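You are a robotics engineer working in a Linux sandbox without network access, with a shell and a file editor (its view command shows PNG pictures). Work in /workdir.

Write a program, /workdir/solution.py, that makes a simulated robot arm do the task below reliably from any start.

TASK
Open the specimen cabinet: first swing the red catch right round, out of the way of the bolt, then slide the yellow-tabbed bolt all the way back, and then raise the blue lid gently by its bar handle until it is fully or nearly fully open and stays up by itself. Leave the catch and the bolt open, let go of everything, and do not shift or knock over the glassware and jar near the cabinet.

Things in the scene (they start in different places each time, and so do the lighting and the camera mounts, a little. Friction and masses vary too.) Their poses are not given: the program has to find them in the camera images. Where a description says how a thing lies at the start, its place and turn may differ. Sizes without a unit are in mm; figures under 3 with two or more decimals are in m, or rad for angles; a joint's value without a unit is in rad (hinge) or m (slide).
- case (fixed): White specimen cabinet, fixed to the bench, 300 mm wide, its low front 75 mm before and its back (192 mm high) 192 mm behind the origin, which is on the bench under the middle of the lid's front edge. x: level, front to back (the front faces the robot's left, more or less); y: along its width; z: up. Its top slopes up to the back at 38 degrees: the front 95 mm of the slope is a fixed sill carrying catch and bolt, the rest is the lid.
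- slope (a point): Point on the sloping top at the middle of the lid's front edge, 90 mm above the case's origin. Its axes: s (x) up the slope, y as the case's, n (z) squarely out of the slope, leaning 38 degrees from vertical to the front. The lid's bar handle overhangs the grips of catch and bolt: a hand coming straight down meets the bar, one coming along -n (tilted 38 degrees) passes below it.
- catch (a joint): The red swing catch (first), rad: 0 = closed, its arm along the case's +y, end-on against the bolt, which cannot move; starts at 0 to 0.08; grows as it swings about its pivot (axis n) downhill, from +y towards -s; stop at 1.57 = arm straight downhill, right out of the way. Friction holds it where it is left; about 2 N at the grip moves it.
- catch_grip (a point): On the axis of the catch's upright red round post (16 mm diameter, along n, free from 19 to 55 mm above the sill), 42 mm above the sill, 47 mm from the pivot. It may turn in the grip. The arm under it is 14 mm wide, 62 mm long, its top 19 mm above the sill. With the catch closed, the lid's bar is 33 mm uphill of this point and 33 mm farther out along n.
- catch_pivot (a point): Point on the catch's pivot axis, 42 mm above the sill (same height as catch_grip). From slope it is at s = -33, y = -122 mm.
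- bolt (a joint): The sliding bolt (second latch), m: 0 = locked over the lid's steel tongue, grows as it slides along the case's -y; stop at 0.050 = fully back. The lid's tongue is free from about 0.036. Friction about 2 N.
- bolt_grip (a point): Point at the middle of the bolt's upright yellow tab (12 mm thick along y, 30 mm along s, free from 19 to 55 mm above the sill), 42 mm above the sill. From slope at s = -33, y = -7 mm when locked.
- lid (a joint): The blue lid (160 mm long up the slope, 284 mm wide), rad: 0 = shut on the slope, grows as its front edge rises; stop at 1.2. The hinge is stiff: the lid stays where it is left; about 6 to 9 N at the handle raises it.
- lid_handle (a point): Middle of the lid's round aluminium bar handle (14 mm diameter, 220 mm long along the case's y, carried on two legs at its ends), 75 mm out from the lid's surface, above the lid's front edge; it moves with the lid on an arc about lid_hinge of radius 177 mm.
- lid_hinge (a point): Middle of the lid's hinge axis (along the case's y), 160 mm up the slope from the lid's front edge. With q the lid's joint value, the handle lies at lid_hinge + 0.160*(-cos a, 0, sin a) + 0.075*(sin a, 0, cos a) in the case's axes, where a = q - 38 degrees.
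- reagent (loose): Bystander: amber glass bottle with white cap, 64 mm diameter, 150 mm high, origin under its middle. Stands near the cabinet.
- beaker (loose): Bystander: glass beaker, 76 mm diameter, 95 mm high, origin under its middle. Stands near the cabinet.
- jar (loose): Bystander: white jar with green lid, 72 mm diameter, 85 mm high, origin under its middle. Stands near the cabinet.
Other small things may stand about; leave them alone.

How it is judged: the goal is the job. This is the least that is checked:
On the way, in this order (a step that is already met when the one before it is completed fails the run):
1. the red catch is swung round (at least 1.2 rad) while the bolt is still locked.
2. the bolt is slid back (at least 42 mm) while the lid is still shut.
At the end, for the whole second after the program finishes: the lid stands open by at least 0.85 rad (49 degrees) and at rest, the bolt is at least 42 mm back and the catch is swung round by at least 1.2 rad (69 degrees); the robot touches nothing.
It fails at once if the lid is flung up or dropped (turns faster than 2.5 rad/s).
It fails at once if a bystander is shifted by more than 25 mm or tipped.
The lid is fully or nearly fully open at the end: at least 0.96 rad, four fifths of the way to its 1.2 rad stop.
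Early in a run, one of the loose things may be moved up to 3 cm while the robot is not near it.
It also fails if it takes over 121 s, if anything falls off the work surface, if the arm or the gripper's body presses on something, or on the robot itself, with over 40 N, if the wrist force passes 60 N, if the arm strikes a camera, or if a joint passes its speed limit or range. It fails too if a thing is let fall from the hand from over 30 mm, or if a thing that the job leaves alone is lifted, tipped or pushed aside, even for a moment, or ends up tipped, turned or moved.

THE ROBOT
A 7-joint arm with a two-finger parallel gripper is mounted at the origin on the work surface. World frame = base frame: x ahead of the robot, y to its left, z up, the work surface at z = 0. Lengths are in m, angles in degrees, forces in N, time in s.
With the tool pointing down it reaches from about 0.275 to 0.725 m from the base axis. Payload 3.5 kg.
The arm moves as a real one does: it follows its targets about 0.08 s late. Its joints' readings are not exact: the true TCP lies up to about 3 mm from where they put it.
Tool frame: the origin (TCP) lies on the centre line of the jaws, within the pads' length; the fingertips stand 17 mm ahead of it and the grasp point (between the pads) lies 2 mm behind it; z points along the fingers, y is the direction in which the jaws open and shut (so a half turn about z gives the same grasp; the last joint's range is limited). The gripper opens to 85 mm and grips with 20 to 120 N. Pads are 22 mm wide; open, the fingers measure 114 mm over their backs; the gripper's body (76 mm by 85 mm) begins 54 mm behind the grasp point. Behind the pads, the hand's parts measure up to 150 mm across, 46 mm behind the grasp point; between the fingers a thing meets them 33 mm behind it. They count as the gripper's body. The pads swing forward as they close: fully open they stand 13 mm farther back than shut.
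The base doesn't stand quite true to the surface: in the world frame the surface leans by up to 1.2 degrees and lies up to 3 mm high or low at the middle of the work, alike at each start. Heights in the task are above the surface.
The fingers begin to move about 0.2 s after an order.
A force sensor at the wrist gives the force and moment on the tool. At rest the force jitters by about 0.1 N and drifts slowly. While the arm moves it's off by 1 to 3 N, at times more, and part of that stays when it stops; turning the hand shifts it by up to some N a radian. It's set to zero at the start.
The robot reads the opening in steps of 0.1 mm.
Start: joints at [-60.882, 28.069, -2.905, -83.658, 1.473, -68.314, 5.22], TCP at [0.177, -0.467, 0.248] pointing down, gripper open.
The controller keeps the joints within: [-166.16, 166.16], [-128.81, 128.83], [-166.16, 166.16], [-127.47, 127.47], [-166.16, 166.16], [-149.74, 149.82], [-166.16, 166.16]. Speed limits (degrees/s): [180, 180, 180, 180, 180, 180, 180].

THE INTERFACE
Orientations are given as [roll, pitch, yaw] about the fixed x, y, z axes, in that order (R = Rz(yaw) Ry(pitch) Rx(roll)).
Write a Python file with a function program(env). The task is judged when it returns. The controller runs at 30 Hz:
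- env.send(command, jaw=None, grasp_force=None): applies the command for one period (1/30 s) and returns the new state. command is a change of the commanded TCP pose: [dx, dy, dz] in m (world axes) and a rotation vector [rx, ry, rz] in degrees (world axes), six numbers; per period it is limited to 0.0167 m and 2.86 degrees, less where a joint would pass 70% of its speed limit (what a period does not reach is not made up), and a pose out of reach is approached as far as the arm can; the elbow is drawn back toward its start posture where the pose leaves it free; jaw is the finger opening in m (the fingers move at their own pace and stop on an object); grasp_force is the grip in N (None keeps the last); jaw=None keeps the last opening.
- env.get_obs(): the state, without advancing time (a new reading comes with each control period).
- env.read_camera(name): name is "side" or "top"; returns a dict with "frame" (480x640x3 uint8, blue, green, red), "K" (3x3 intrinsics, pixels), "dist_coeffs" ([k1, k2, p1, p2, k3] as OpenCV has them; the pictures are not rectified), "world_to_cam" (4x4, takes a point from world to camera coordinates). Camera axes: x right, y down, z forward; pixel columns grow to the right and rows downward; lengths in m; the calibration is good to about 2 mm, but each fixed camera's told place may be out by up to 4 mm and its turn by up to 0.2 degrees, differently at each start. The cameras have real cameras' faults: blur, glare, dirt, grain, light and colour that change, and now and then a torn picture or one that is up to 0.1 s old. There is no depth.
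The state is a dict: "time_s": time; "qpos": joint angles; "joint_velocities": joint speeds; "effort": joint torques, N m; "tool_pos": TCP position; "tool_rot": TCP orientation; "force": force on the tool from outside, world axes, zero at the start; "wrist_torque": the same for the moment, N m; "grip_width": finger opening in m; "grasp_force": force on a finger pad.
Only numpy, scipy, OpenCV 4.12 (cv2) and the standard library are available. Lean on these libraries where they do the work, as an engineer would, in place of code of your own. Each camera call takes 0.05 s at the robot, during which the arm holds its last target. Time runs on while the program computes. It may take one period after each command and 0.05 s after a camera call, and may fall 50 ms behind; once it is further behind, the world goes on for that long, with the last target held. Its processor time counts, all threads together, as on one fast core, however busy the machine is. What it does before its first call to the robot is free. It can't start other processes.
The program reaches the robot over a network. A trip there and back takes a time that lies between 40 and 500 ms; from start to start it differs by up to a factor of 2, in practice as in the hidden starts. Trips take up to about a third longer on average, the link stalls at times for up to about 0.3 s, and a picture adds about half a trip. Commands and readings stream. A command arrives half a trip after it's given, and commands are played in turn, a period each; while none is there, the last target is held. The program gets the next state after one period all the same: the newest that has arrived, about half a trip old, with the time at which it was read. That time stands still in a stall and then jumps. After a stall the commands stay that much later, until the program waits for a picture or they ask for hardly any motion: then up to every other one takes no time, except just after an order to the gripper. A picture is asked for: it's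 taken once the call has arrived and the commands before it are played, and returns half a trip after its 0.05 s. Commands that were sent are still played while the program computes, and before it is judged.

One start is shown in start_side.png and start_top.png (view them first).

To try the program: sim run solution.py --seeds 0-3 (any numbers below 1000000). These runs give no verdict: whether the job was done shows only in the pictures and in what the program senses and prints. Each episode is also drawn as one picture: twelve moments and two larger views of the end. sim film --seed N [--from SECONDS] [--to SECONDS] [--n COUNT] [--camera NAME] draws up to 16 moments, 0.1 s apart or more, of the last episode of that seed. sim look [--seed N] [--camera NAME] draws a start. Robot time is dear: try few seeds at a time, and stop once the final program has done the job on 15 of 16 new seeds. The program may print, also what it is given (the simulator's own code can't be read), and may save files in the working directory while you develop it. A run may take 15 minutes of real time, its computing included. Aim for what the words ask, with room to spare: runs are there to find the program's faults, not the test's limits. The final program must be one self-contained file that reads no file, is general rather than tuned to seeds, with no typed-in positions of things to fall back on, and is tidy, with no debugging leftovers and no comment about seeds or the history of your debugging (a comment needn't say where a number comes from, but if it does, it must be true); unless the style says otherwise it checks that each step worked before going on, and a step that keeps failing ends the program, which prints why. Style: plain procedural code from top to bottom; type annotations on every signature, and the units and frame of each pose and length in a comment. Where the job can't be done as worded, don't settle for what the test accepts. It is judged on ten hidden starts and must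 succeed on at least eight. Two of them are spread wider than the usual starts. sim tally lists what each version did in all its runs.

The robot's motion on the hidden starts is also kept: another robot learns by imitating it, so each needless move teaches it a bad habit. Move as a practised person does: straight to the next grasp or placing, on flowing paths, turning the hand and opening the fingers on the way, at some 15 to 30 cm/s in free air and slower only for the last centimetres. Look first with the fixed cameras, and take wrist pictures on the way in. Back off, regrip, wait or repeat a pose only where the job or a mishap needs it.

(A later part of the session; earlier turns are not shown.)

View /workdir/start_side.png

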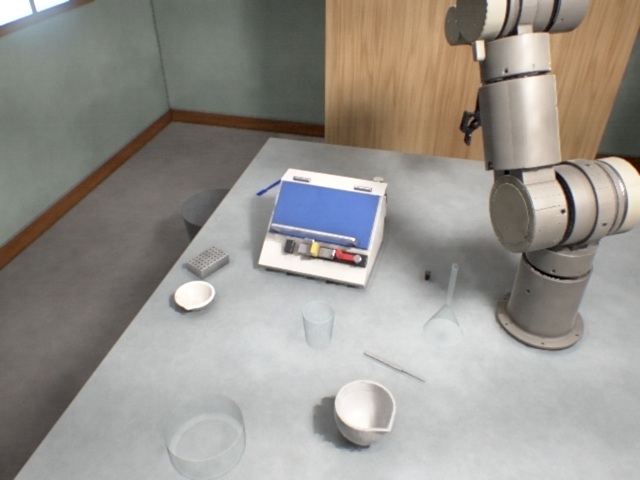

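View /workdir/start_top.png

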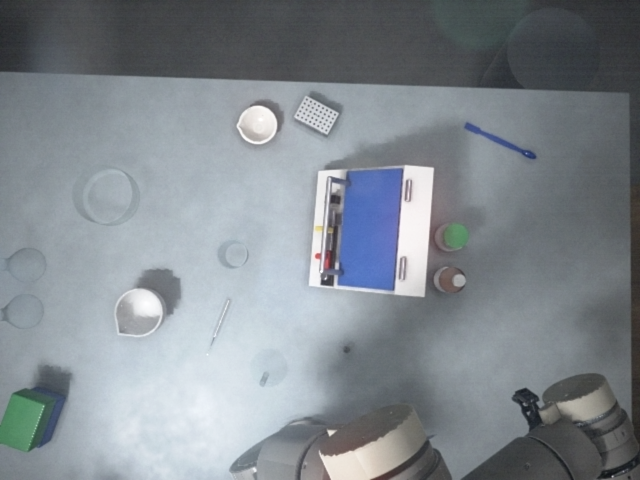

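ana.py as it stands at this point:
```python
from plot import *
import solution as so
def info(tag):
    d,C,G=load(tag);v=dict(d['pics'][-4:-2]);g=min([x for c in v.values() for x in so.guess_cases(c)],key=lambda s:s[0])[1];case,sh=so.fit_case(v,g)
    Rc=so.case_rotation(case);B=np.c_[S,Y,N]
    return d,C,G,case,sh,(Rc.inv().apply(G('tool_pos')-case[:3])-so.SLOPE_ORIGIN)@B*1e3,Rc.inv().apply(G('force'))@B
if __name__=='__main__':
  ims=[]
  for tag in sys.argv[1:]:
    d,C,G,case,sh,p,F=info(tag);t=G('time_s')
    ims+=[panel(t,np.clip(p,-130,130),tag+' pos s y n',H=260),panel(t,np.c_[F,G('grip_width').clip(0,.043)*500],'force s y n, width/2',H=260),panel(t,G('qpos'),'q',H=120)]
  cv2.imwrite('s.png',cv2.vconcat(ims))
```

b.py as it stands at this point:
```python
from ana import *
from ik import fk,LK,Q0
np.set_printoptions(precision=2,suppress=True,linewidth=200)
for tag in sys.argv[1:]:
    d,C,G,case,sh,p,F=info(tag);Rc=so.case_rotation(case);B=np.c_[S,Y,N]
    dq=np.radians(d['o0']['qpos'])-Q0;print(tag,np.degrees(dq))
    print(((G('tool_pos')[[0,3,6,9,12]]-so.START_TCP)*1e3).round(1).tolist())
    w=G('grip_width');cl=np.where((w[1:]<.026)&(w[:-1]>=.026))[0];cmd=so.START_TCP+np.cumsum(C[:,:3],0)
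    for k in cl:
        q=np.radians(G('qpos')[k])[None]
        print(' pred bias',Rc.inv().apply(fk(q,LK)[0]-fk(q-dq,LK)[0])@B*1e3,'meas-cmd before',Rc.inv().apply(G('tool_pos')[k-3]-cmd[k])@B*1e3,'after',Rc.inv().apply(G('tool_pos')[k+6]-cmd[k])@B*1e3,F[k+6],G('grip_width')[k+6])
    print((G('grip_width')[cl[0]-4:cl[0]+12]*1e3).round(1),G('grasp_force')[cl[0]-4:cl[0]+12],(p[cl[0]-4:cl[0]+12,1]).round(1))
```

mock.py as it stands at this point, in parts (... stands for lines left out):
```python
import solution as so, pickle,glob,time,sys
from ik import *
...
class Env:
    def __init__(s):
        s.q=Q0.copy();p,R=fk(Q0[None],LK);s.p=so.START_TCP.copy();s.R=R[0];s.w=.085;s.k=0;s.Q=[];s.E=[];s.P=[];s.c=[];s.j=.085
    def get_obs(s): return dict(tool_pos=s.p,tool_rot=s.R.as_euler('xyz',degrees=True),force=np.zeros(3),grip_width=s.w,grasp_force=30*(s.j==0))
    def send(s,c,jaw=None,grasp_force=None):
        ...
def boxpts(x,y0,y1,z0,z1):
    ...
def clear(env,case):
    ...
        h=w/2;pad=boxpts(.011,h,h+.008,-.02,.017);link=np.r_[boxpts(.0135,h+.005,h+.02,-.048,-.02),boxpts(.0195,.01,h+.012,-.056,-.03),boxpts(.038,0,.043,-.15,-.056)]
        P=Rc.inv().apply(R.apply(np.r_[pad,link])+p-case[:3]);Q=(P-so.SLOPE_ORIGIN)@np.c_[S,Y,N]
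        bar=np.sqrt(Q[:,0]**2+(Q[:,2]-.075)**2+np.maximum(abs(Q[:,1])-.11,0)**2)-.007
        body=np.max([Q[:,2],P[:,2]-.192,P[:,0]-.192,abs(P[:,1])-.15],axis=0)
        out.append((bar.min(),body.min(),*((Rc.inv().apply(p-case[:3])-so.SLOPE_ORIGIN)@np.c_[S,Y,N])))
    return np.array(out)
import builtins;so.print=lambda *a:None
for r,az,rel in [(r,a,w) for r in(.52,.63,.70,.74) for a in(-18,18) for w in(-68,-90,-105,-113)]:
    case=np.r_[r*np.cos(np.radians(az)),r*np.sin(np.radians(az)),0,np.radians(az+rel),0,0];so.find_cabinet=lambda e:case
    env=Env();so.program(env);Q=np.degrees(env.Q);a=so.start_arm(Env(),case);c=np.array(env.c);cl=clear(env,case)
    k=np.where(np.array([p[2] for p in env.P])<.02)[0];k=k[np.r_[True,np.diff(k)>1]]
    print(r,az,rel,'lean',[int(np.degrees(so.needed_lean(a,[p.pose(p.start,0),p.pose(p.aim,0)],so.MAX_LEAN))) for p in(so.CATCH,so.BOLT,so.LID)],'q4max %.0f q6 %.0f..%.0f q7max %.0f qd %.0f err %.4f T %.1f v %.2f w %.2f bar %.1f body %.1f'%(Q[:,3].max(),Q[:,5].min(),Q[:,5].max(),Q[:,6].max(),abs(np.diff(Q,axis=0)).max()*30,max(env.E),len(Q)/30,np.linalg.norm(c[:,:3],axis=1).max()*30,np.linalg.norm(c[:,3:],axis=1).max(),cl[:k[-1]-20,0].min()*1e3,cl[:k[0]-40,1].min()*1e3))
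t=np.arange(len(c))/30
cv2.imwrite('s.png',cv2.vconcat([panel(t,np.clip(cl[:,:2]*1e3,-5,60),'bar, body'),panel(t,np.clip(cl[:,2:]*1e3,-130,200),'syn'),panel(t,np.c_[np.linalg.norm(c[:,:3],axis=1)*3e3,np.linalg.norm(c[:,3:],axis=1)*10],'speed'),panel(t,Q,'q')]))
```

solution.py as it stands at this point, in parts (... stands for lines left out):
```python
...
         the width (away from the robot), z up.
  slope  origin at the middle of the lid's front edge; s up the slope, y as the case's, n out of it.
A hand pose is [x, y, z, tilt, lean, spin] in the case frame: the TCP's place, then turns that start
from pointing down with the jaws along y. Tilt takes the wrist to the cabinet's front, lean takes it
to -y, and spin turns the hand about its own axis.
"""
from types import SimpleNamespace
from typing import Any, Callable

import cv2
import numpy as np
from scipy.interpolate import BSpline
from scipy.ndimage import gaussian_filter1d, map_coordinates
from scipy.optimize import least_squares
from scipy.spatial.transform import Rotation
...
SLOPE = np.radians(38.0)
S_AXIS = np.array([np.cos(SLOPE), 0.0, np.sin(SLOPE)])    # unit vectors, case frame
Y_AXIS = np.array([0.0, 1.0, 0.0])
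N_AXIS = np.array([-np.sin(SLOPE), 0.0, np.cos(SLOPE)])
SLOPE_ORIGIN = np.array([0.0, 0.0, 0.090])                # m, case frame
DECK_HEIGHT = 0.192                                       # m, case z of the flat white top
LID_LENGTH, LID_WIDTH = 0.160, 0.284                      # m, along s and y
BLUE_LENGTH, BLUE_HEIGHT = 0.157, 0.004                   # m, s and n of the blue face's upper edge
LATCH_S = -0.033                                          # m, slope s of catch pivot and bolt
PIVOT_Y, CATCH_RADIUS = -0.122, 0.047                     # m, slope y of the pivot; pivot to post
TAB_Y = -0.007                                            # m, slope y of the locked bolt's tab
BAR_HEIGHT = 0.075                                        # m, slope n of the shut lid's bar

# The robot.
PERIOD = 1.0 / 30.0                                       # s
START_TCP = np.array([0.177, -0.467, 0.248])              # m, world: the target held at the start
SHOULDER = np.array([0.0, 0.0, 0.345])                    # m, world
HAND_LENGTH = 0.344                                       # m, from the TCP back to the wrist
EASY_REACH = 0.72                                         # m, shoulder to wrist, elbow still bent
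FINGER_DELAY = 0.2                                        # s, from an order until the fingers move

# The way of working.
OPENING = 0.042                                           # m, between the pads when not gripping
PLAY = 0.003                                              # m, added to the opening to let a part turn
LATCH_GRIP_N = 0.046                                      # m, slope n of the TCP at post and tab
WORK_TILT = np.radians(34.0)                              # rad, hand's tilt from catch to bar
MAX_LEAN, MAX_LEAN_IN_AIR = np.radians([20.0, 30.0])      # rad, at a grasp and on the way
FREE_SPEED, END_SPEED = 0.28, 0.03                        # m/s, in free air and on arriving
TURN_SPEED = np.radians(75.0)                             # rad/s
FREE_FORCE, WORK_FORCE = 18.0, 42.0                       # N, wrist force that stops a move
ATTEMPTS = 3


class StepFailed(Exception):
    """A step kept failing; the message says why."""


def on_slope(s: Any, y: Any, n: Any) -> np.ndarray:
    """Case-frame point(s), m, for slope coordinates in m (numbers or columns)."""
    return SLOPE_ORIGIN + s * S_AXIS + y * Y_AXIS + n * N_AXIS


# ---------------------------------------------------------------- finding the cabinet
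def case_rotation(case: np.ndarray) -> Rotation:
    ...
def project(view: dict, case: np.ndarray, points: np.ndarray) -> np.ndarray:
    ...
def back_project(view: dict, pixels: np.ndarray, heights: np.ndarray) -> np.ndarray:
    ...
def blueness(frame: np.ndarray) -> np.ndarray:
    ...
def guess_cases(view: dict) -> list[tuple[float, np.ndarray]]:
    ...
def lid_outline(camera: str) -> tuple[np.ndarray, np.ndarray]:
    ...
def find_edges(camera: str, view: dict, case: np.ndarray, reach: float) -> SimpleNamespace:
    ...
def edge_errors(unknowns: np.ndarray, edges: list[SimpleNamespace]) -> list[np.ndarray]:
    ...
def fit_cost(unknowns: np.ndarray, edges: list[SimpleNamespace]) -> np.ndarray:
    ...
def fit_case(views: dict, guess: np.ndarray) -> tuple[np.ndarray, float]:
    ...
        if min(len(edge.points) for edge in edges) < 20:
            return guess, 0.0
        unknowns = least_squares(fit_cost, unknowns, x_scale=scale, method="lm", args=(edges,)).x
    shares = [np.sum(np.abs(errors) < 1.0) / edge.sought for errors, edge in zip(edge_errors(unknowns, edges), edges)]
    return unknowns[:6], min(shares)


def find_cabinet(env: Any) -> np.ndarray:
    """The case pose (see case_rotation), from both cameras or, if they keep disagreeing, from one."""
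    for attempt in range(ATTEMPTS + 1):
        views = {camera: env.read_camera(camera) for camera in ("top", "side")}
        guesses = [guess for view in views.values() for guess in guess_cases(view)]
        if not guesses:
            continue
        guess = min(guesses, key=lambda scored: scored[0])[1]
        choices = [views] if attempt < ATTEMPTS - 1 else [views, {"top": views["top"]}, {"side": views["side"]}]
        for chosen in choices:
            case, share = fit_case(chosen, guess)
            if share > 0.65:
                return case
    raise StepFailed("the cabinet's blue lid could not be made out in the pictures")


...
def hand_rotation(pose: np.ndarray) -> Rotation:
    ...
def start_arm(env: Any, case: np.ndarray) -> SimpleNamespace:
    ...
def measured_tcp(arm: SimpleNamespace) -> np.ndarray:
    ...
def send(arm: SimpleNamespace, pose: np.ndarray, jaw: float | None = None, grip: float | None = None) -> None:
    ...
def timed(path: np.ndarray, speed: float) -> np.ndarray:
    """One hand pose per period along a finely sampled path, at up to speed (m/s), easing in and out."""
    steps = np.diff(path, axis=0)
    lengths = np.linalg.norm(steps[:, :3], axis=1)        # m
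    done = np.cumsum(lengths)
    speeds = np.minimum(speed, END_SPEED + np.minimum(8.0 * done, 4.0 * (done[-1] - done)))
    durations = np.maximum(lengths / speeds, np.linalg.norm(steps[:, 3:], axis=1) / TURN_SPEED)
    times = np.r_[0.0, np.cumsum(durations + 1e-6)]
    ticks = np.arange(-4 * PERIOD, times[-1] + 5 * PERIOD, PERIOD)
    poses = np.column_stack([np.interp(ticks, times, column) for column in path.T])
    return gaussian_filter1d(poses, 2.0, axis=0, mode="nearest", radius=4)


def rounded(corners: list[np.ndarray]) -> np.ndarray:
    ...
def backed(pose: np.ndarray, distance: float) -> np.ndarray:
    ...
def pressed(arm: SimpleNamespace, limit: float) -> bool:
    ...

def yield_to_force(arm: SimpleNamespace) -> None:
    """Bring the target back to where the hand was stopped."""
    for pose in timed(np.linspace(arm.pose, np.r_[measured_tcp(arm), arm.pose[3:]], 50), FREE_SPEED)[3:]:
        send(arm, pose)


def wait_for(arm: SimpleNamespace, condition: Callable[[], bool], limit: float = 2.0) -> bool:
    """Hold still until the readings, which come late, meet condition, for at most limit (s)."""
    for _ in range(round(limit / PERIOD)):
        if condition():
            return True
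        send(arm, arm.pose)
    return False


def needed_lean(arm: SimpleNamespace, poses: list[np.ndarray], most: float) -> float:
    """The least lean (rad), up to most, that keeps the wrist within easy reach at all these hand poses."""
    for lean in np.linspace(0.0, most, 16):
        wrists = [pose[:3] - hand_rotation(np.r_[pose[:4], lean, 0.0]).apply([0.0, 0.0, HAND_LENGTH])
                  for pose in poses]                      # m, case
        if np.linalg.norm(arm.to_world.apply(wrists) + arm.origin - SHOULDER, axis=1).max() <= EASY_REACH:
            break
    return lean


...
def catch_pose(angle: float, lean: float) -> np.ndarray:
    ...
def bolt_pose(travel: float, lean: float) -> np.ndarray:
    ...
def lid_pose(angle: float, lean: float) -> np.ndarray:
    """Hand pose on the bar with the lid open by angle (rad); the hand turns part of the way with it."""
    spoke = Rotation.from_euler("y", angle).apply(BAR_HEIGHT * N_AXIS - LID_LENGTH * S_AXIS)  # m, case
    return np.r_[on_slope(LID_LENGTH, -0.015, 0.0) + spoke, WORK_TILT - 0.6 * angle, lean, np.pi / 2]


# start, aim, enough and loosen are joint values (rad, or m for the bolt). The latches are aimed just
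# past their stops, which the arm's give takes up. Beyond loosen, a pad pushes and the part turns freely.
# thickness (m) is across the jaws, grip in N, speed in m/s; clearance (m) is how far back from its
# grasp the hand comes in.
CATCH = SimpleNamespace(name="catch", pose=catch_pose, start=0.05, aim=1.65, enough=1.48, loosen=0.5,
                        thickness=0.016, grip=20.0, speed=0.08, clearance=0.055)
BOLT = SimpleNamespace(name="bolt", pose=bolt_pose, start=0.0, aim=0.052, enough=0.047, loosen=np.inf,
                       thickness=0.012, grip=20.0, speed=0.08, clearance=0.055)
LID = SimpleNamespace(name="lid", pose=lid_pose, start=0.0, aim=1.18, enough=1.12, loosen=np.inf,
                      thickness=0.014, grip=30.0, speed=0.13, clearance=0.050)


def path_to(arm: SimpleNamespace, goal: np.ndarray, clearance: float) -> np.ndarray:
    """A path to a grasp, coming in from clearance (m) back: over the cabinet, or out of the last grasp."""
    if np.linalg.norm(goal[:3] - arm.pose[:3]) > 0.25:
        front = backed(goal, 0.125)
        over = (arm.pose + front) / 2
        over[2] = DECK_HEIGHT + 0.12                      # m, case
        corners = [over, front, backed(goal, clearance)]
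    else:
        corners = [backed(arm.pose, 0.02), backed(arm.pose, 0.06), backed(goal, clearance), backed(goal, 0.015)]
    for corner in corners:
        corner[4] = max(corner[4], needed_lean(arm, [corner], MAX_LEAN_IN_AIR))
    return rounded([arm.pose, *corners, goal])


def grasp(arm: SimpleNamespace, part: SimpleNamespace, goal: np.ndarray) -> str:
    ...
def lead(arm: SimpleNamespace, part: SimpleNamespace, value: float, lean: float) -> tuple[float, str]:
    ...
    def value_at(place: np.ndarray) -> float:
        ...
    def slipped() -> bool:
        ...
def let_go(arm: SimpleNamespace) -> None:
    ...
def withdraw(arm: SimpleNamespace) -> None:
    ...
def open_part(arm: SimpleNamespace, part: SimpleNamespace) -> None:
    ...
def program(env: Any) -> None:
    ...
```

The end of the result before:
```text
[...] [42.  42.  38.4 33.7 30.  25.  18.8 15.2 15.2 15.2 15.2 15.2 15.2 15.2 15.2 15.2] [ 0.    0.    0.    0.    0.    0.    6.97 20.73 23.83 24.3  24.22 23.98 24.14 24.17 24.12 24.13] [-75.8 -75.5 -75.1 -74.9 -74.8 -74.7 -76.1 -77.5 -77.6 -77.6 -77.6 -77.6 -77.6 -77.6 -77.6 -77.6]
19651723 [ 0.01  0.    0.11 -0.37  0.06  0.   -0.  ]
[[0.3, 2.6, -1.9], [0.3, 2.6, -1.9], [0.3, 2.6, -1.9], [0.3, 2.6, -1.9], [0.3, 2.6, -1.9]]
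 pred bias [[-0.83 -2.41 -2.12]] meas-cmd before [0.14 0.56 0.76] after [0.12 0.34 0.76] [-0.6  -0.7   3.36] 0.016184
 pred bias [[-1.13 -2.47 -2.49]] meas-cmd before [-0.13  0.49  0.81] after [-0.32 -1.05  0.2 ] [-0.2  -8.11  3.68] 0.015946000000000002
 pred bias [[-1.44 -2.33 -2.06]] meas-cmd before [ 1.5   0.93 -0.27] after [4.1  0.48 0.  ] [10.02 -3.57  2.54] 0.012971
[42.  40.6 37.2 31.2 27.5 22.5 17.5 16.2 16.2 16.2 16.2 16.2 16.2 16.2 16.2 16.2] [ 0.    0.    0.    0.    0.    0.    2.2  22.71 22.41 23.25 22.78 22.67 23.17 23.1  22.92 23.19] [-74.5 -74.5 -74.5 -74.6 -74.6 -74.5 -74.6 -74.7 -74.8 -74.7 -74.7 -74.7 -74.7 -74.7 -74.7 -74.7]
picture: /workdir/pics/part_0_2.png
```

```bash
cd /workdir; sed -i 's/loosen=0.5,/loosen=0.85,/' solution.py; cat solution.py logwrap.txt > dev.py
cat > go.sh <<'E'
sim run dev.py --seeds $1 > run.log; grep -v -e drawn -e printed -e ": open" run.log | cut -c1-200 | sed 's/(forces.*limit)//'; T=$(grep tag run.log | awk '{print $2}'); python3 fin.py $T; python3 ana.py $(echo $T | cut -d' ' -f1-3)
E
sh go.sh 2,5,6,7
```

View /workdir/s.png

View /workdir/t.png

```text
seed 2: ran (19.1 s)
  peaks : {'wrist_N': 32.58, 'joint_speed': 0.43}
    tag 42969237
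seed 5: ran (19.06 s)
  peaks : {'wrist_N': 20.53, 'joint_speed': 0.47}
    tag 42035506
seed 6: ran (18.57 s)
  peaks : {'wrist_N': 16.86, 'joint_speed': 0.44}
    tag 38741145
seed 7: ran (20.03 s)
  peaks : {'wrist_N': 17.86, 'joint_speed': 0.45}
    tag 55145275
4 run
42969237 r 0.701 az 2 rel -105 share 1.00 grips [-35.9 -80.9  47.9] [-38.6 -14.8  49.9] [  6.6 -22.4  73.4] ends [ -80.2 -129.8   47.9] [-38.6 -65.7  50.2] [174.8 -22.  175.3] Fmax [36.9 23.6 23.4] free 5.4 q7 146 q4 -44
42035506 r 0.566 az -2 rel -96 share 0.99 grips [-34.8 -76.   45.8] [-37.9  -8.   45.5] [  2.3 -15.6  75.1] ends [ -80.6 -124.6   46.5] [-38.  -58.3  45.4] [166.6 -16.2 180. ] Fmax [20.1 15.5 20. ] free 5.0 q7 147 q4 -58
38741145 r 0.643 az -12 rel -85 share 0.93 grips [-34.3 -75.9  45.4] [-38.   -7.9  45.9] [  1.5 -15.6  75.1] ends [ -80.5 -124.5   46.4] [-38.1 -57.4  46.3] [167.6 -14.8 178.3] Fmax [15.8 13.4 16. ] free 4.3 q7 136 q4 -34
55145275 r 0.633 az 13 rel -102 share 1.00 grips [-34.8 -75.3  45.9] [-38.8  -7.2  46.2] [  1.7 -14.9  75. ] ends [ -80.6 -123.8   46.3] [-39.  -57.5  46.4] [166.4 -15.1 179.1] Fmax [19.7 14.4 13.8] free 4.8 q7 147 q4 -43
```

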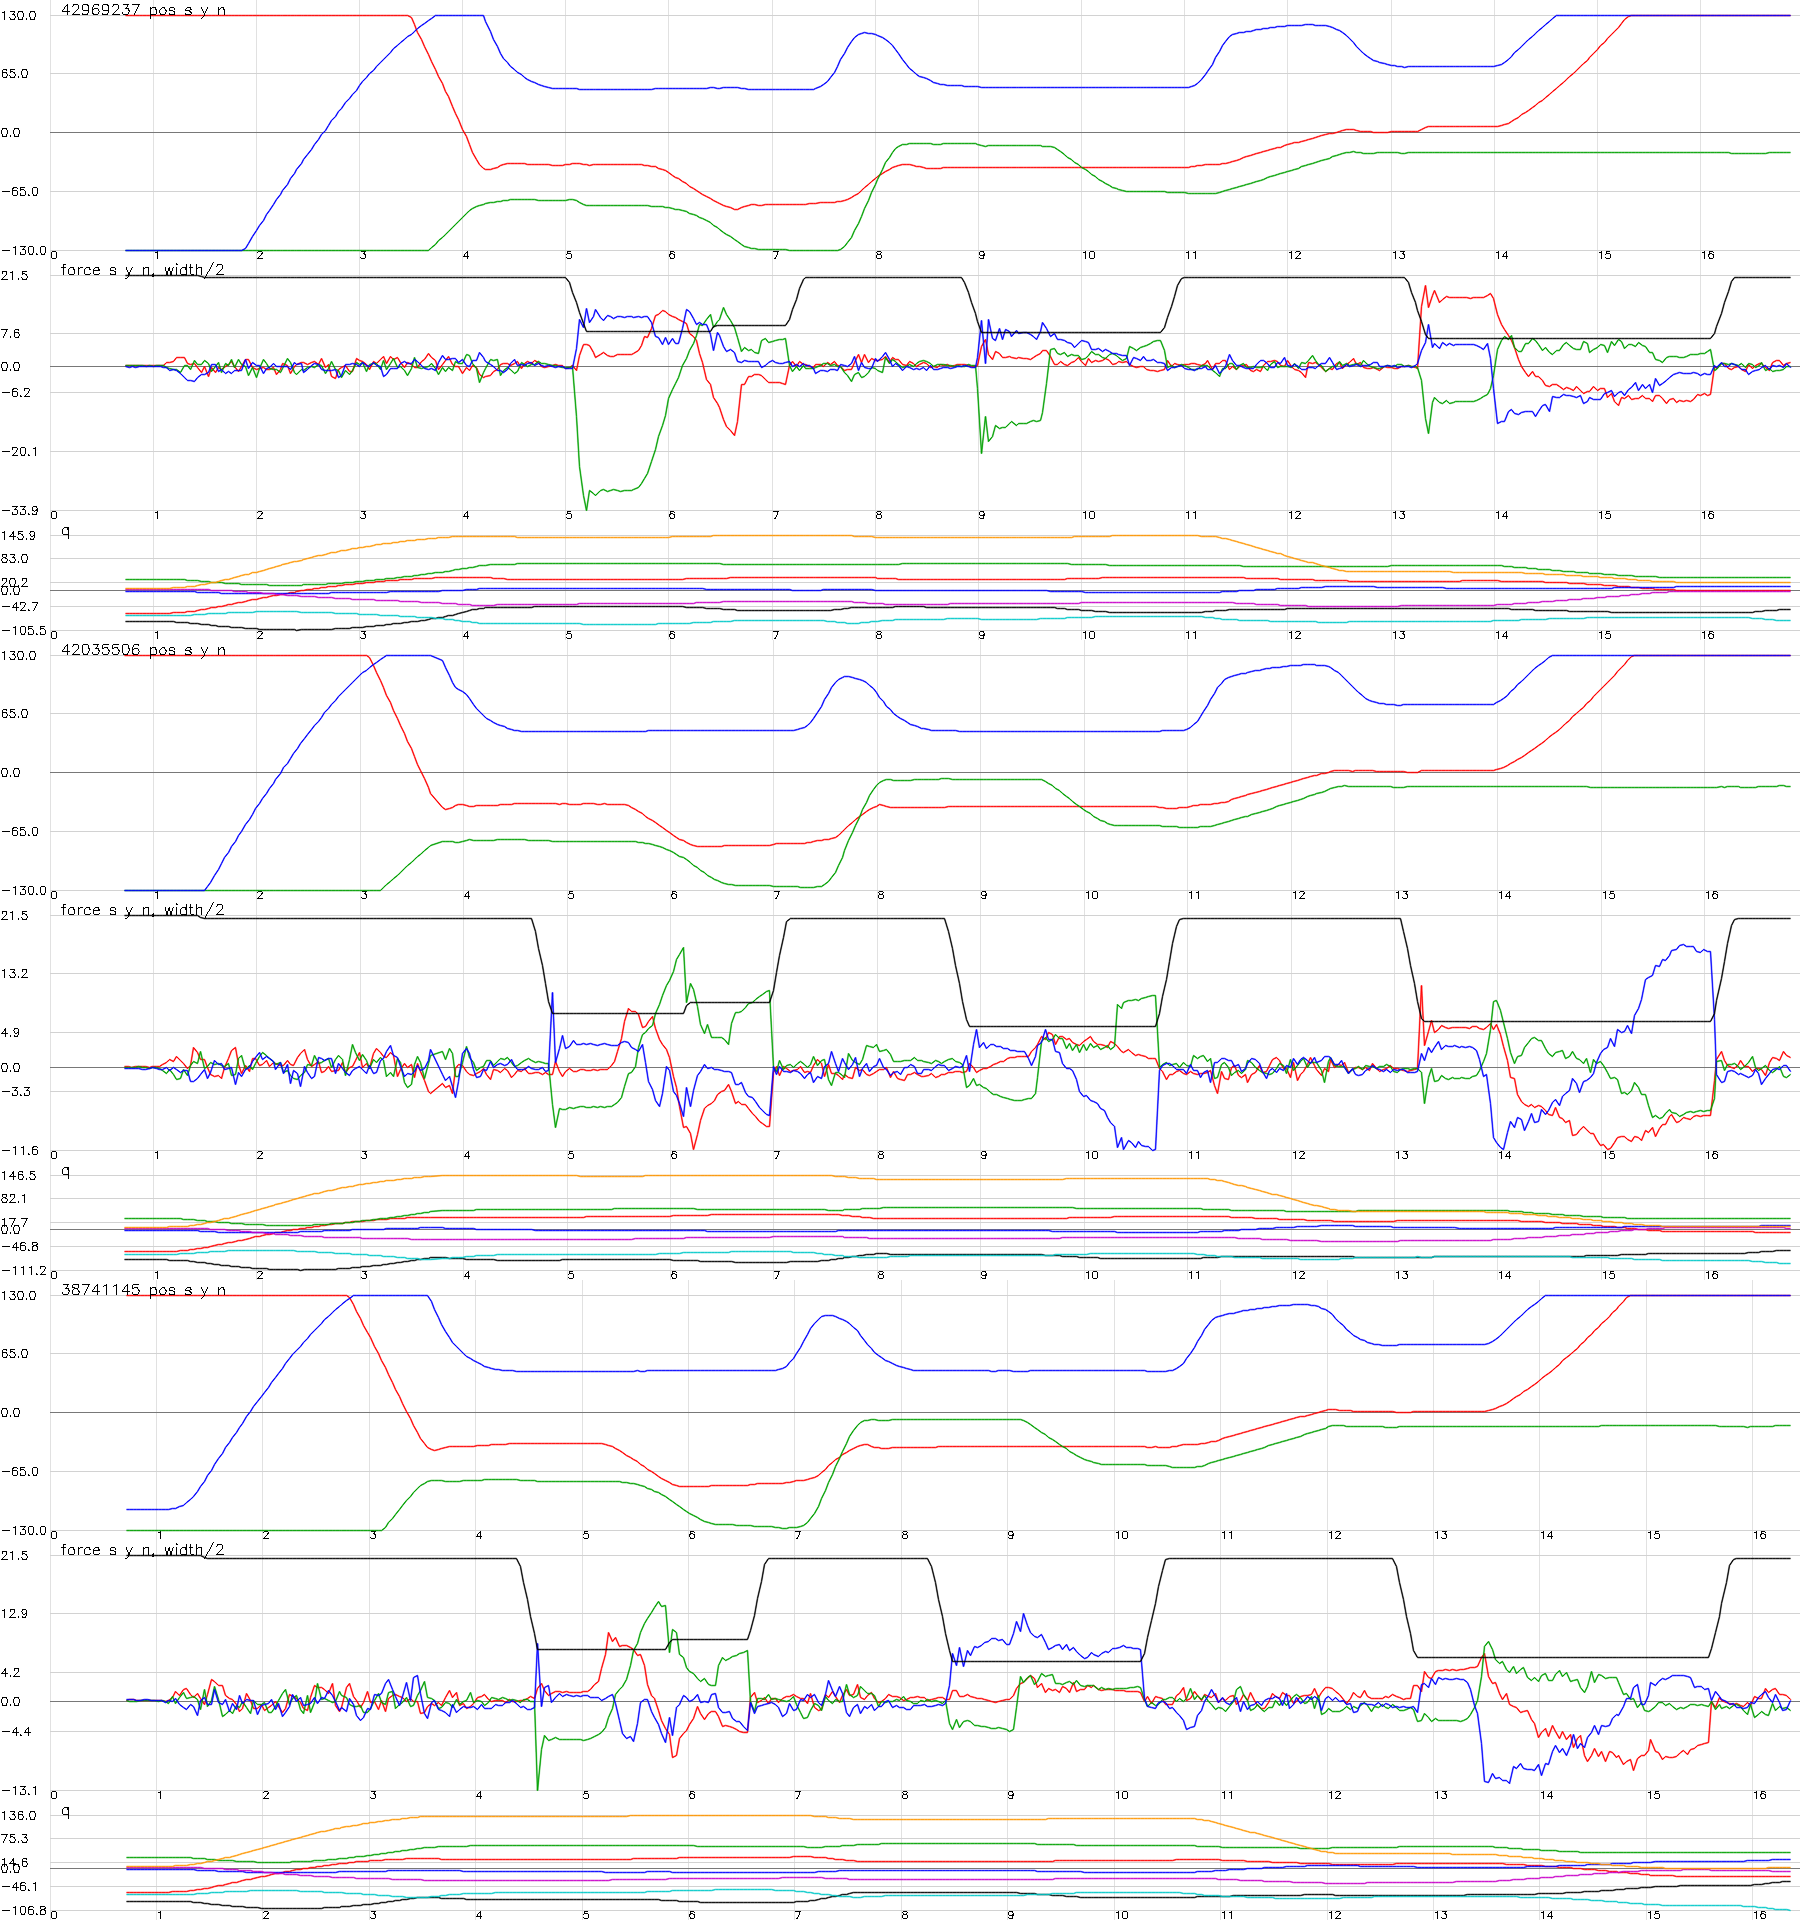

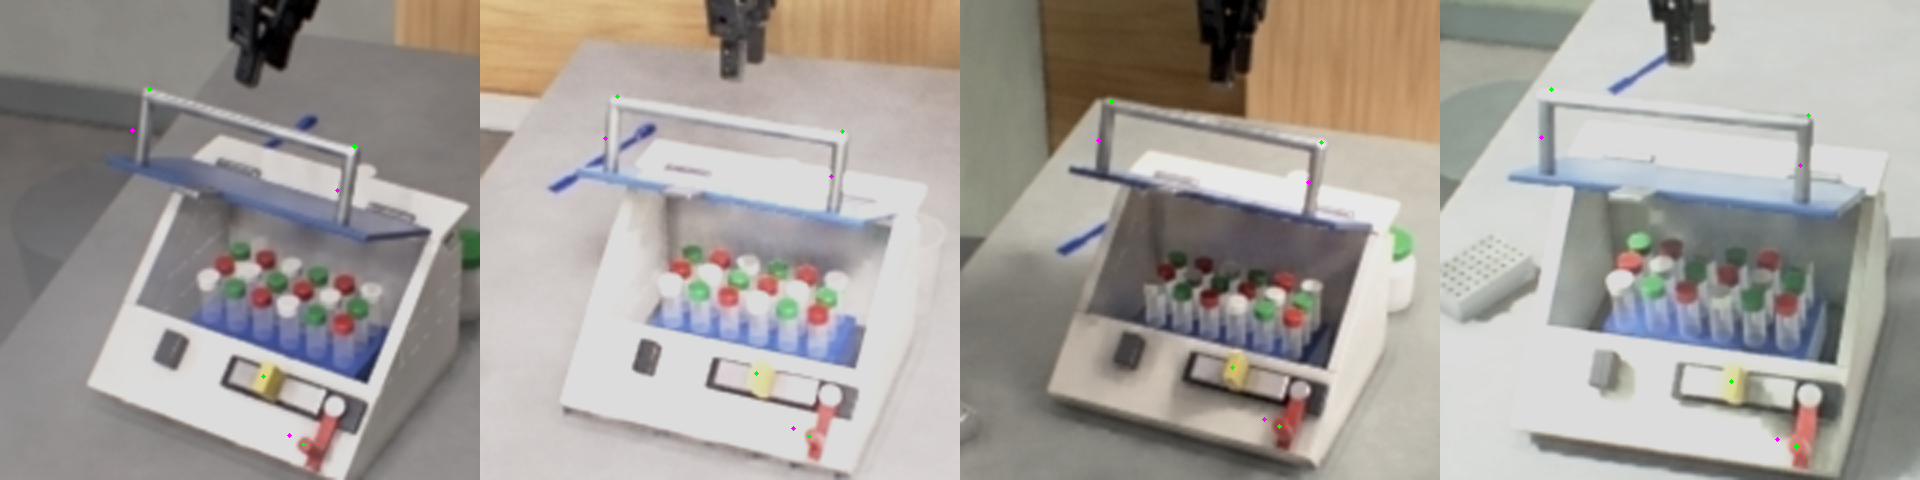

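```bash
cd /workdir; cat > b.py <<'E'
from ana import *
np.set_printoptions(precision=1,suppress=True,linewidth=250)
for tag in sys.argv[1:]:
    d,C,G,case,sh,p,F=info(tag);w=G('grip_width');k=np.where((w[1:]>.026)&(w[:-1]<=.026))[0][0]
    print(G('grasp_force')[k-26:k]);print(p[k-26:k,1])
E
python3 b.py 42969237 42035506 38741145 55145275 19651723
```

```text
[23.5 22.7 21.  19.1  4.7  5.5  5.9  6.   6.6  7.   7.3  5.1  2.1  1.7  1.6  1.4  1.4  1.9  3.1  3.2  2.8  2.9  3.1  3.2  3.2  3.2]
[ -93.9  -95.3  -97.7  -99.8 -102.6 -105.3 -107.4 -110.7 -112.7 -115.3 -118.5 -121.1 -123.9 -125.7 -127.  -127.9 -128.8 -129.6 -129.8 -129.8 -129.7 -129.7 -129.8 -129.8 -129.8 -129.8]
[23.2  5.6  5.   4.6  4.1  3.3  2.8  2.4  2.1  1.8  1.7  1.6  1.4  1.3  2.9  3.6  3.2  3.5  3.8  4.   4.2  4.3  4.6  4.7  4.9  5. ]
[ -94.5  -96.7 -100.1 -102.7 -105.5 -108.3 -111.  -113.5 -115.8 -117.9 -119.8 -121.4 -122.9 -124.  -124.4 -124.5 -124.5 -124.5 -124.5 -124.6 -124.6 -124.6 -124.6 -124.6 -124.7 -124.7]
[24.5 24.4  5.3  5.3  4.4  3.5  3.   2.6  2.3  2.   1.9  1.7  1.6  1.5  1.4  1.3  2.6  3.2  2.8  3.1  3.2  3.4  3.5  3.6  3.8  0. ]
[ -90.9  -93.1  -96.   -98.6 -101.3 -104.1 -106.8 -109.5 -111.4 -114.4 -116.6 -118.5 -120.3 -122.  -123.3 -124.3 -124.4 -124.5 -124.4 -124.5 -124.5 -124.5 -124.5 -124.5 -124.5 -125.2]
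[24.7 24.6  6.1  6.4  5.7  3.9  2.9  2.5  2.2  2.   1.8  1.7  1.6  1.5  1.4  3.4  3.9  3.6  3.9  4.3  4.5  4.6  4.8  5.1  5.2  5.2]
[ -91.2  -93.2  -96.3  -99.1 -102.  -104.5 -108.2 -110.9 -113.2 -115.4 -117.4 -119.2 -120.9 -122.1 -123.5 -123.7 -123.8 -123.7 -123.8 -123.8 -123.8 -123.8 -123.8 -123.9 -123.9 -123.9]
[6.1 6.7 7.  7.2 7.3 3.9 3.1 2.5 2.2 2.  1.8 1.6 1.5 1.4 4.1 4.8 4.7 4.8 4.9 4.9 4.9 4.8 4.9 4.9 4.9 3.2]
[ -93.   -95.   -97.2  -99.6 -102.2 -106.2 -108.7 -112.1 -113.8 -115.8 -117.7 -119.4 -120.9 -122.2 -122.6 -122.7 -122.7 -122.7 -122.7 -122.7 -122.7 -122.7 -122.7 -122.7 -122.7 -122.8]
```

```bash
cd /workdir; python3 - <<'E'
s=open('solution.py').read()
def rep(a,b):
    global s
    assert s.count(a)==1,a
    s=s.replace(a,b)
def between(a,b,new):
    global s
    i=s.index(a);j=s.index(b,i) if b else len(s)
    s=s[:i]+new+s[j:]
rep("from typing import Any, Callable","from typing import Any")
between("class StepFailed","def on_slope","")
rep("FINGER_DELAY = 0.2                                        # s, from an order until the fingers move\n",
"FINGER_DELAY = 6                                          # periods from an order until the fingers move\nPATIENCE = 60                                             # periods to wait for the late readings\n")
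rep("TURN_SPEED = ","BEND_ACCELERATION = 0.9                                   # m/s^2, sideways in a bend\nTURN_SPEED = ")
rep("ATTEMPTS = 3","TOUCH_FORCE = 0.3                                         # N, pad force that shows contact\nATTEMPTS = 3")
rep('''def find_cabinet(env: Any) -> np.ndarray:
    """The case pose (see case_rotation), from both cameras or, if they keep disagreeing, from one."""''','''def find_cabinet(env: Any) -> np.ndarray | None:
    """The case pose (see case_rotation) from both cameras or, failing that, from one; None if unseen."""''')
rep("guess = min(guesses, key=lambda scored: scored[0])[1]","guess = guesses[np.argmin([misfit for misfit, _ in guesses])][1]")
rep("share > 0.65","share > 0.6")
rep('''    raise StepFailed("the cabinet's blue lid could not be made out in the pictures")''',"    return None")
rep('''    durations = np.maximum(lengths / speeds''','''    headings = steps[:, :3] / (lengths[:, None] + 1e-9)
    bends = np.linalg.norm(np.gradient(headings, axis=0), axis=1) / (lengths + 1e-9)  # 1/m
    speeds = np.clip(np.sqrt(BEND_ACCELERATION / (bends + 1e-9)), END_SPEED, speeds)
    durations = np.maximum(lengths / speeds''')
between("def wait_for","def needed_lean","")
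rep("start=0.05","start=0.03")
rep('''Beyond loosen, a pad pushes and the part turns freely.
# thickness (m) is across the jaws, grip in N, speed in m/s; clearance (m) is how far back from its
# grasp the hand comes in.''','''Beyond loosen, a pad pushes and the part turns freely.
# thickness (m) is across the jaws, grip is in N and speed in m/s.''')
rep("speed=0.08, clearance=0.055)\nBOLT","speed=0.08)\nBOLT");rep("speed=0.08, clearance=0.055)","speed=0.08)");rep(", clearance=0.050)",")")
rep("PLAY = 0.003 ","CLEARANCE = 0.055                                         # m, back from a grasp to pass over the parts\nPLAY = 0.003 ")
between("def path_to",None,'''def path_to(arm: SimpleNamespace, goal: np.ndarray) -> np.ndarray:
    """A path to the hand pose goal: from afar over the cabinet, else up out of the last grasp and across."""
    if np.linalg.norm(goal[:3] - arm.pose[:3]) > 0.25:
        front = backed(goal, 0.125)
        over = (arm.pose + front) / 2
        over[2] = DECK_HEIGHT + 0.12                      # m, case
        corners = [over, front, backed(goal, CLEARANCE)]
    else:
        corners = [backed(arm.pose, 0.02), backed(arm.pose, CLEARANCE + 0.005),
                   backed(goal, CLEARANCE), backed(goal, 0.015)]
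    for corner in corners:
        corner[4] = max(corner[4], needed_lean(arm, [corner], MAX_LEAN_IN_AIR))
    return rounded([arm.pose, *corners, goal])


def shut_on_nothing(arm: SimpleNamespace, part: SimpleNamespace) -> bool:
    """Whether the fingers are too close together to have the part between them."""
    return arm.state["grip_width"] < part.thickness / 2


def grasp(arm: SimpleNamespace, part: SimpleNamespace, goal: np.ndarray) -> str:
    """Go to the hand pose goal and grip the part. Returns what went wrong, or "" if nothing did."""
    poses = timed(path_to(arm, goal), FREE_SPEED)
    for index, pose in enumerate(poses):
        send(arm, pose, OPENING if index < len(poses) - FINGER_DELAY else 0.0, part.grip)
        if arm.state["grip_width"] > OPENING - 0.002 and pressed(arm, FREE_FORCE):
            push = arm.to_world.inv().apply(arm.state["force"])
            arm.felt[:3] += 0.004 * push / np.linalg.norm(push)
            yield_to_force(arm)
            return "the hand met something on its way in"

    loose_at = arm.state["time_s"]                        # s, the last reading without a firm grip
    for _ in range(PATIENCE):
        send(arm, arm.pose)
        if shut_on_nothing(arm, part):
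            return "the fingers shut on nothing"
        if arm.state["grasp_force"] < 0.7 * part.grip:
            loose_at = arm.state["time_s"]
        elif arm.state["time_s"] > loose_at + 0.09:
            break
    else:
        return "the fingers did not grip"

    across = hand_rotation(goal).apply([0.0, 1.0, 0.0])   # the grip draws the hand onto the part's middle
    arm.felt[:3] += across * (across @ (measured_tcp(arm) - goal[:3]))
    if arm.state["grip_width"] > part.thickness + 0.003 + 0.035 * goal[4]:  # leaning pads stand wider
        return f"the fingers stopped at {1000 * arm.state['grip_width']:.1f} mm"
    return ""


def nearest(track: np.ndarray, place: np.ndarray) -> int:
    """Index of the hand pose in track that lies nearest to a TCP place (m, case)."""
    return int(np.linalg.norm(track[:, :3] - place, axis=1).argmin())


def lead(arm: SimpleNamespace, part: SimpleNamespace, value: float, lean: float) -> tuple[float, str]:
    """Lead the gripped part on from its joint value (rad or m). Returns the value reached and any trouble."""
    values = np.linspace(value, part.aim, 200)
    track = np.array([part.pose(each, lean) for each in values]) + arm.felt
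    easing = np.clip(1.0 - np.linspace(0.0, 6.0, len(track)), 0.0, 1.0)[:, None]
    poses = timed(track + easing * (arm.pose - track[0]), part.speed)
    loose_width = arm.state["grip_width"] + PLAY          # m

    for index in range(len(poses) + PATIENCE):
        pose = poses[min(index, len(poses) - 1)]
        send(arm, pose, loose_width if values[nearest(track, pose[:3])] > part.loosen else None)
        if shut_on_nothing(arm, part):
            return value, "it slipped from the fingers"
        if arm.state["grasp_force"] > TOUCH_FORCE:        # the part is where the hand is only while they touch
            value = values[nearest(track, measured_tcp(arm))]
        if pressed(arm, WORK_FORCE):
            yield_to_force(arm)
            break
        if value >= part.enough and index >= len(poses) - 3:
            break
    return value, "" if value >= part.enough else f"it stopped short, at {value:.3f}"


def let_go(arm: SimpleNamespace) -> None:
    """Open the fingers, staying until they begin to part."""
    for _ in range(FINGER_DELAY):
        send(arm, arm.pose, OPENING)


def open_part(arm: SimpleNamespace, part: SimpleNamespace) -> bool:
    """Grip a part, lead it to its open end and let go, trying again from where a mishap left it."""
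    lean = needed_lean(arm, [part.pose(part.start, 0.0), part.pose(part.aim, 0.0)], MAX_LEAN)  # rad
    value = part.start                                    # rad or m
    for _ in range(ATTEMPTS):
        trouble = grasp(arm, part, part.pose(value, lean) + arm.felt)
        if not trouble:
            value, trouble = lead(arm, part, value, lean)
        let_go(arm)
        print(f"{part.name}: {trouble or 'open'}")
        if not trouble:
            return True
    return False


def withdraw(arm: SimpleNamespace) -> bool:
    """Draw the open hand back from the last grasp. Returns whether it came free."""
    for pose in timed(np.linspace(arm.pose, backed(arm.pose, CLEARANCE + 0.005), 100), FREE_SPEED):
        send(arm, pose)
    for _ in range(PATIENCE):
        if (arm.state["grip_width"] > OPENING - 0.003 and not pressed(arm, FREE_FORCE / 2)
                and np.linalg.norm(measured_tcp(arm) - arm.pose[:3]) < 0.02):
            return True
        send(arm, arm.pose)
    return False


def program(env: Any) -> None:
    """Find the cabinet, open catch, bolt and lid in turn, and take the hand away."""
    case = find_cabinet(env)
    if case is None:
        print("Stopped: the cabinet's blue lid could not be made out in the pictures.")
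        return
    arm = start_arm(env, case)
    for part in (CATCH, BOLT, LID):
        if not open_part(arm, part):
            print(f"Stopped: the {part.name} did not open in {ATTEMPTS} attempts.")
            break
    if not withdraw(arm):
        print("Stopped: the hand did not come free.")
''')
open('solution.py','w').write(s)
E
sed -i 's/return dict(tool_pos/return dict(time_s=len(s.Q)\/30,tool_pos/; s/grasp_force=30\*(s.j==0)/grasp_force=30*(s.j<.02)/; s/for r in(.52,.63,.70,.74) for a in(-18,18) for w in(-68,-90,-105,-113)/for r in(.70,.56) for a in(-15,15) for w in(-105,-75)/' mock.py; python3 mock.py | tail -8
cat solution.py logwrap.txt > dev.py
cat > inj.txt <<'E'

_fc=find_cabinet
def find_cabinet(env):
    c=_fc(env);c[:3]+=case_rotation(c).apply(OFF);return c
E
(cat solution.py inj.txt logwrap.txt; echo "OFF=.009*Y_AXIS-.006*S_AXIS") > inj1.py
(cat solution.py inj.txt logwrap.txt; echo "OFF=-.013*N_AXIS+.004*S_AXIS-.004*Y_AXIS") > inj2.py
sim run inj1.py --seeds 0 | tee i1.log; sim run inj2.py --seeds 1 | tee i2.log; T=$(cat i1.log i2.log | grep tag | awk '{print $2}'); python3 fin.py $T; python3 ana.py $T
```

View /workdir/s.png

View /workdir/t.png

```text
0.7 -15 -105 lean [6, 16, 13] q4max -40 q6 -90..-62 q7max 144 qd 77 err 0.0002 T 14.1 v 0.28 w 2.50 bar 7.9 body 64.9
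0.7 -15 -75 lean [0, 0, 12] q4max -30 q6 -100..-47 q7max 126 qd 73 err 0.0002 T 13.9 v 0.28 w 2.50 bar 7.9 body 94.9
0.7 15 -105 lean [6, 16, 13] q4max -44 q6 -91..-55 q7max 147 qd 78 err 0.0003 T 14.9 v 0.28 w 2.50 bar 7.9 body 60.5
0.7 15 -75 lean [0, 0, 12] q4max -30 q6 -100..-47 q7max 134 qd 75 err 0.0002 T 14.6 v 0.28 w 2.50 bar 7.9 body 117.3
0.56 -15 -105 lean [0, 0, 0] q4max -56 q6 -94..-63 q7max 150 qd 84 err 0.0002 T 13.9 v 0.28 w 2.50 bar 7.9 body 64.1
0.56 -15 -75 lean [0, 0, 0] q4max -51 q6 -100..-38 q7max 142 qd 93 err 0.0002 T 13.7 v 0.28 w 2.50 bar 7.9 body 69.0
0.56 15 -105 lean [0, 0, 0] q4max -58 q6 -97..-57 q7max 154 qd 86 err 0.0002 T 14.6 v 0.28 w 2.50 bar 7.9 body 58.5
0.56 15 -75 lean [0, 0, 0] q4max -52 q6 -100..-45 q7max 157 qd 84 err 0.0002 T 14.4 v 0.28 w 2.50 bar 7.9 body 100.1
seed 0: ran (21.47 s)
  peaks (forces smoothed over 0.04 s; joint_speed as a share of its limit): {'wrist_N': 42.13, 'joint_speed': 0.43}
  printed:
    catch: open
    bolt: open
    lid: open
    tag 12610295
seed 0 drawn, picture: /workdir/pics/film_17_0.png
1 run
seed 1: ran (20.66 s)
  peaks (forces smoothed over 0.04 s; joint_speed as a share of its limit): {'wrist_N': 35.78, 'joint_speed': 0.45}
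  printed:
    catch: open
    bolt: open
    lid: open
    tag 97459215
seed 1 drawn, picture: /workdir/pics/film_18_1.png
1 run
12610295 r 0.668 az -1 rel -103 share 0.99 grips [-41.7 -73.5  46.7] [-45.2  -8.1  49.4] [  4.5 -15.8  74. ] ends [ -91.3 -123.5   47.3] [-45.4 -58.5  49.5] [169.5 -16.5 178.1] Fmax [42.7 24.9 41.2] free 18.8 q7 143 q4 -43
97459215 r 0.627 az -0 rel -83 share 1.00 grips [-29.8 -74.9  33.5] [-33.6  -6.9  32.5] [  5.6 -14.7  62.1] ends [ -76.9 -122.9   33.7] [-33.9 -56.5  32.6] [168.9 -15.3 169.7] Fmax [28.1 17.2 36.6] free 4.3 q7 137 q4 -39
```

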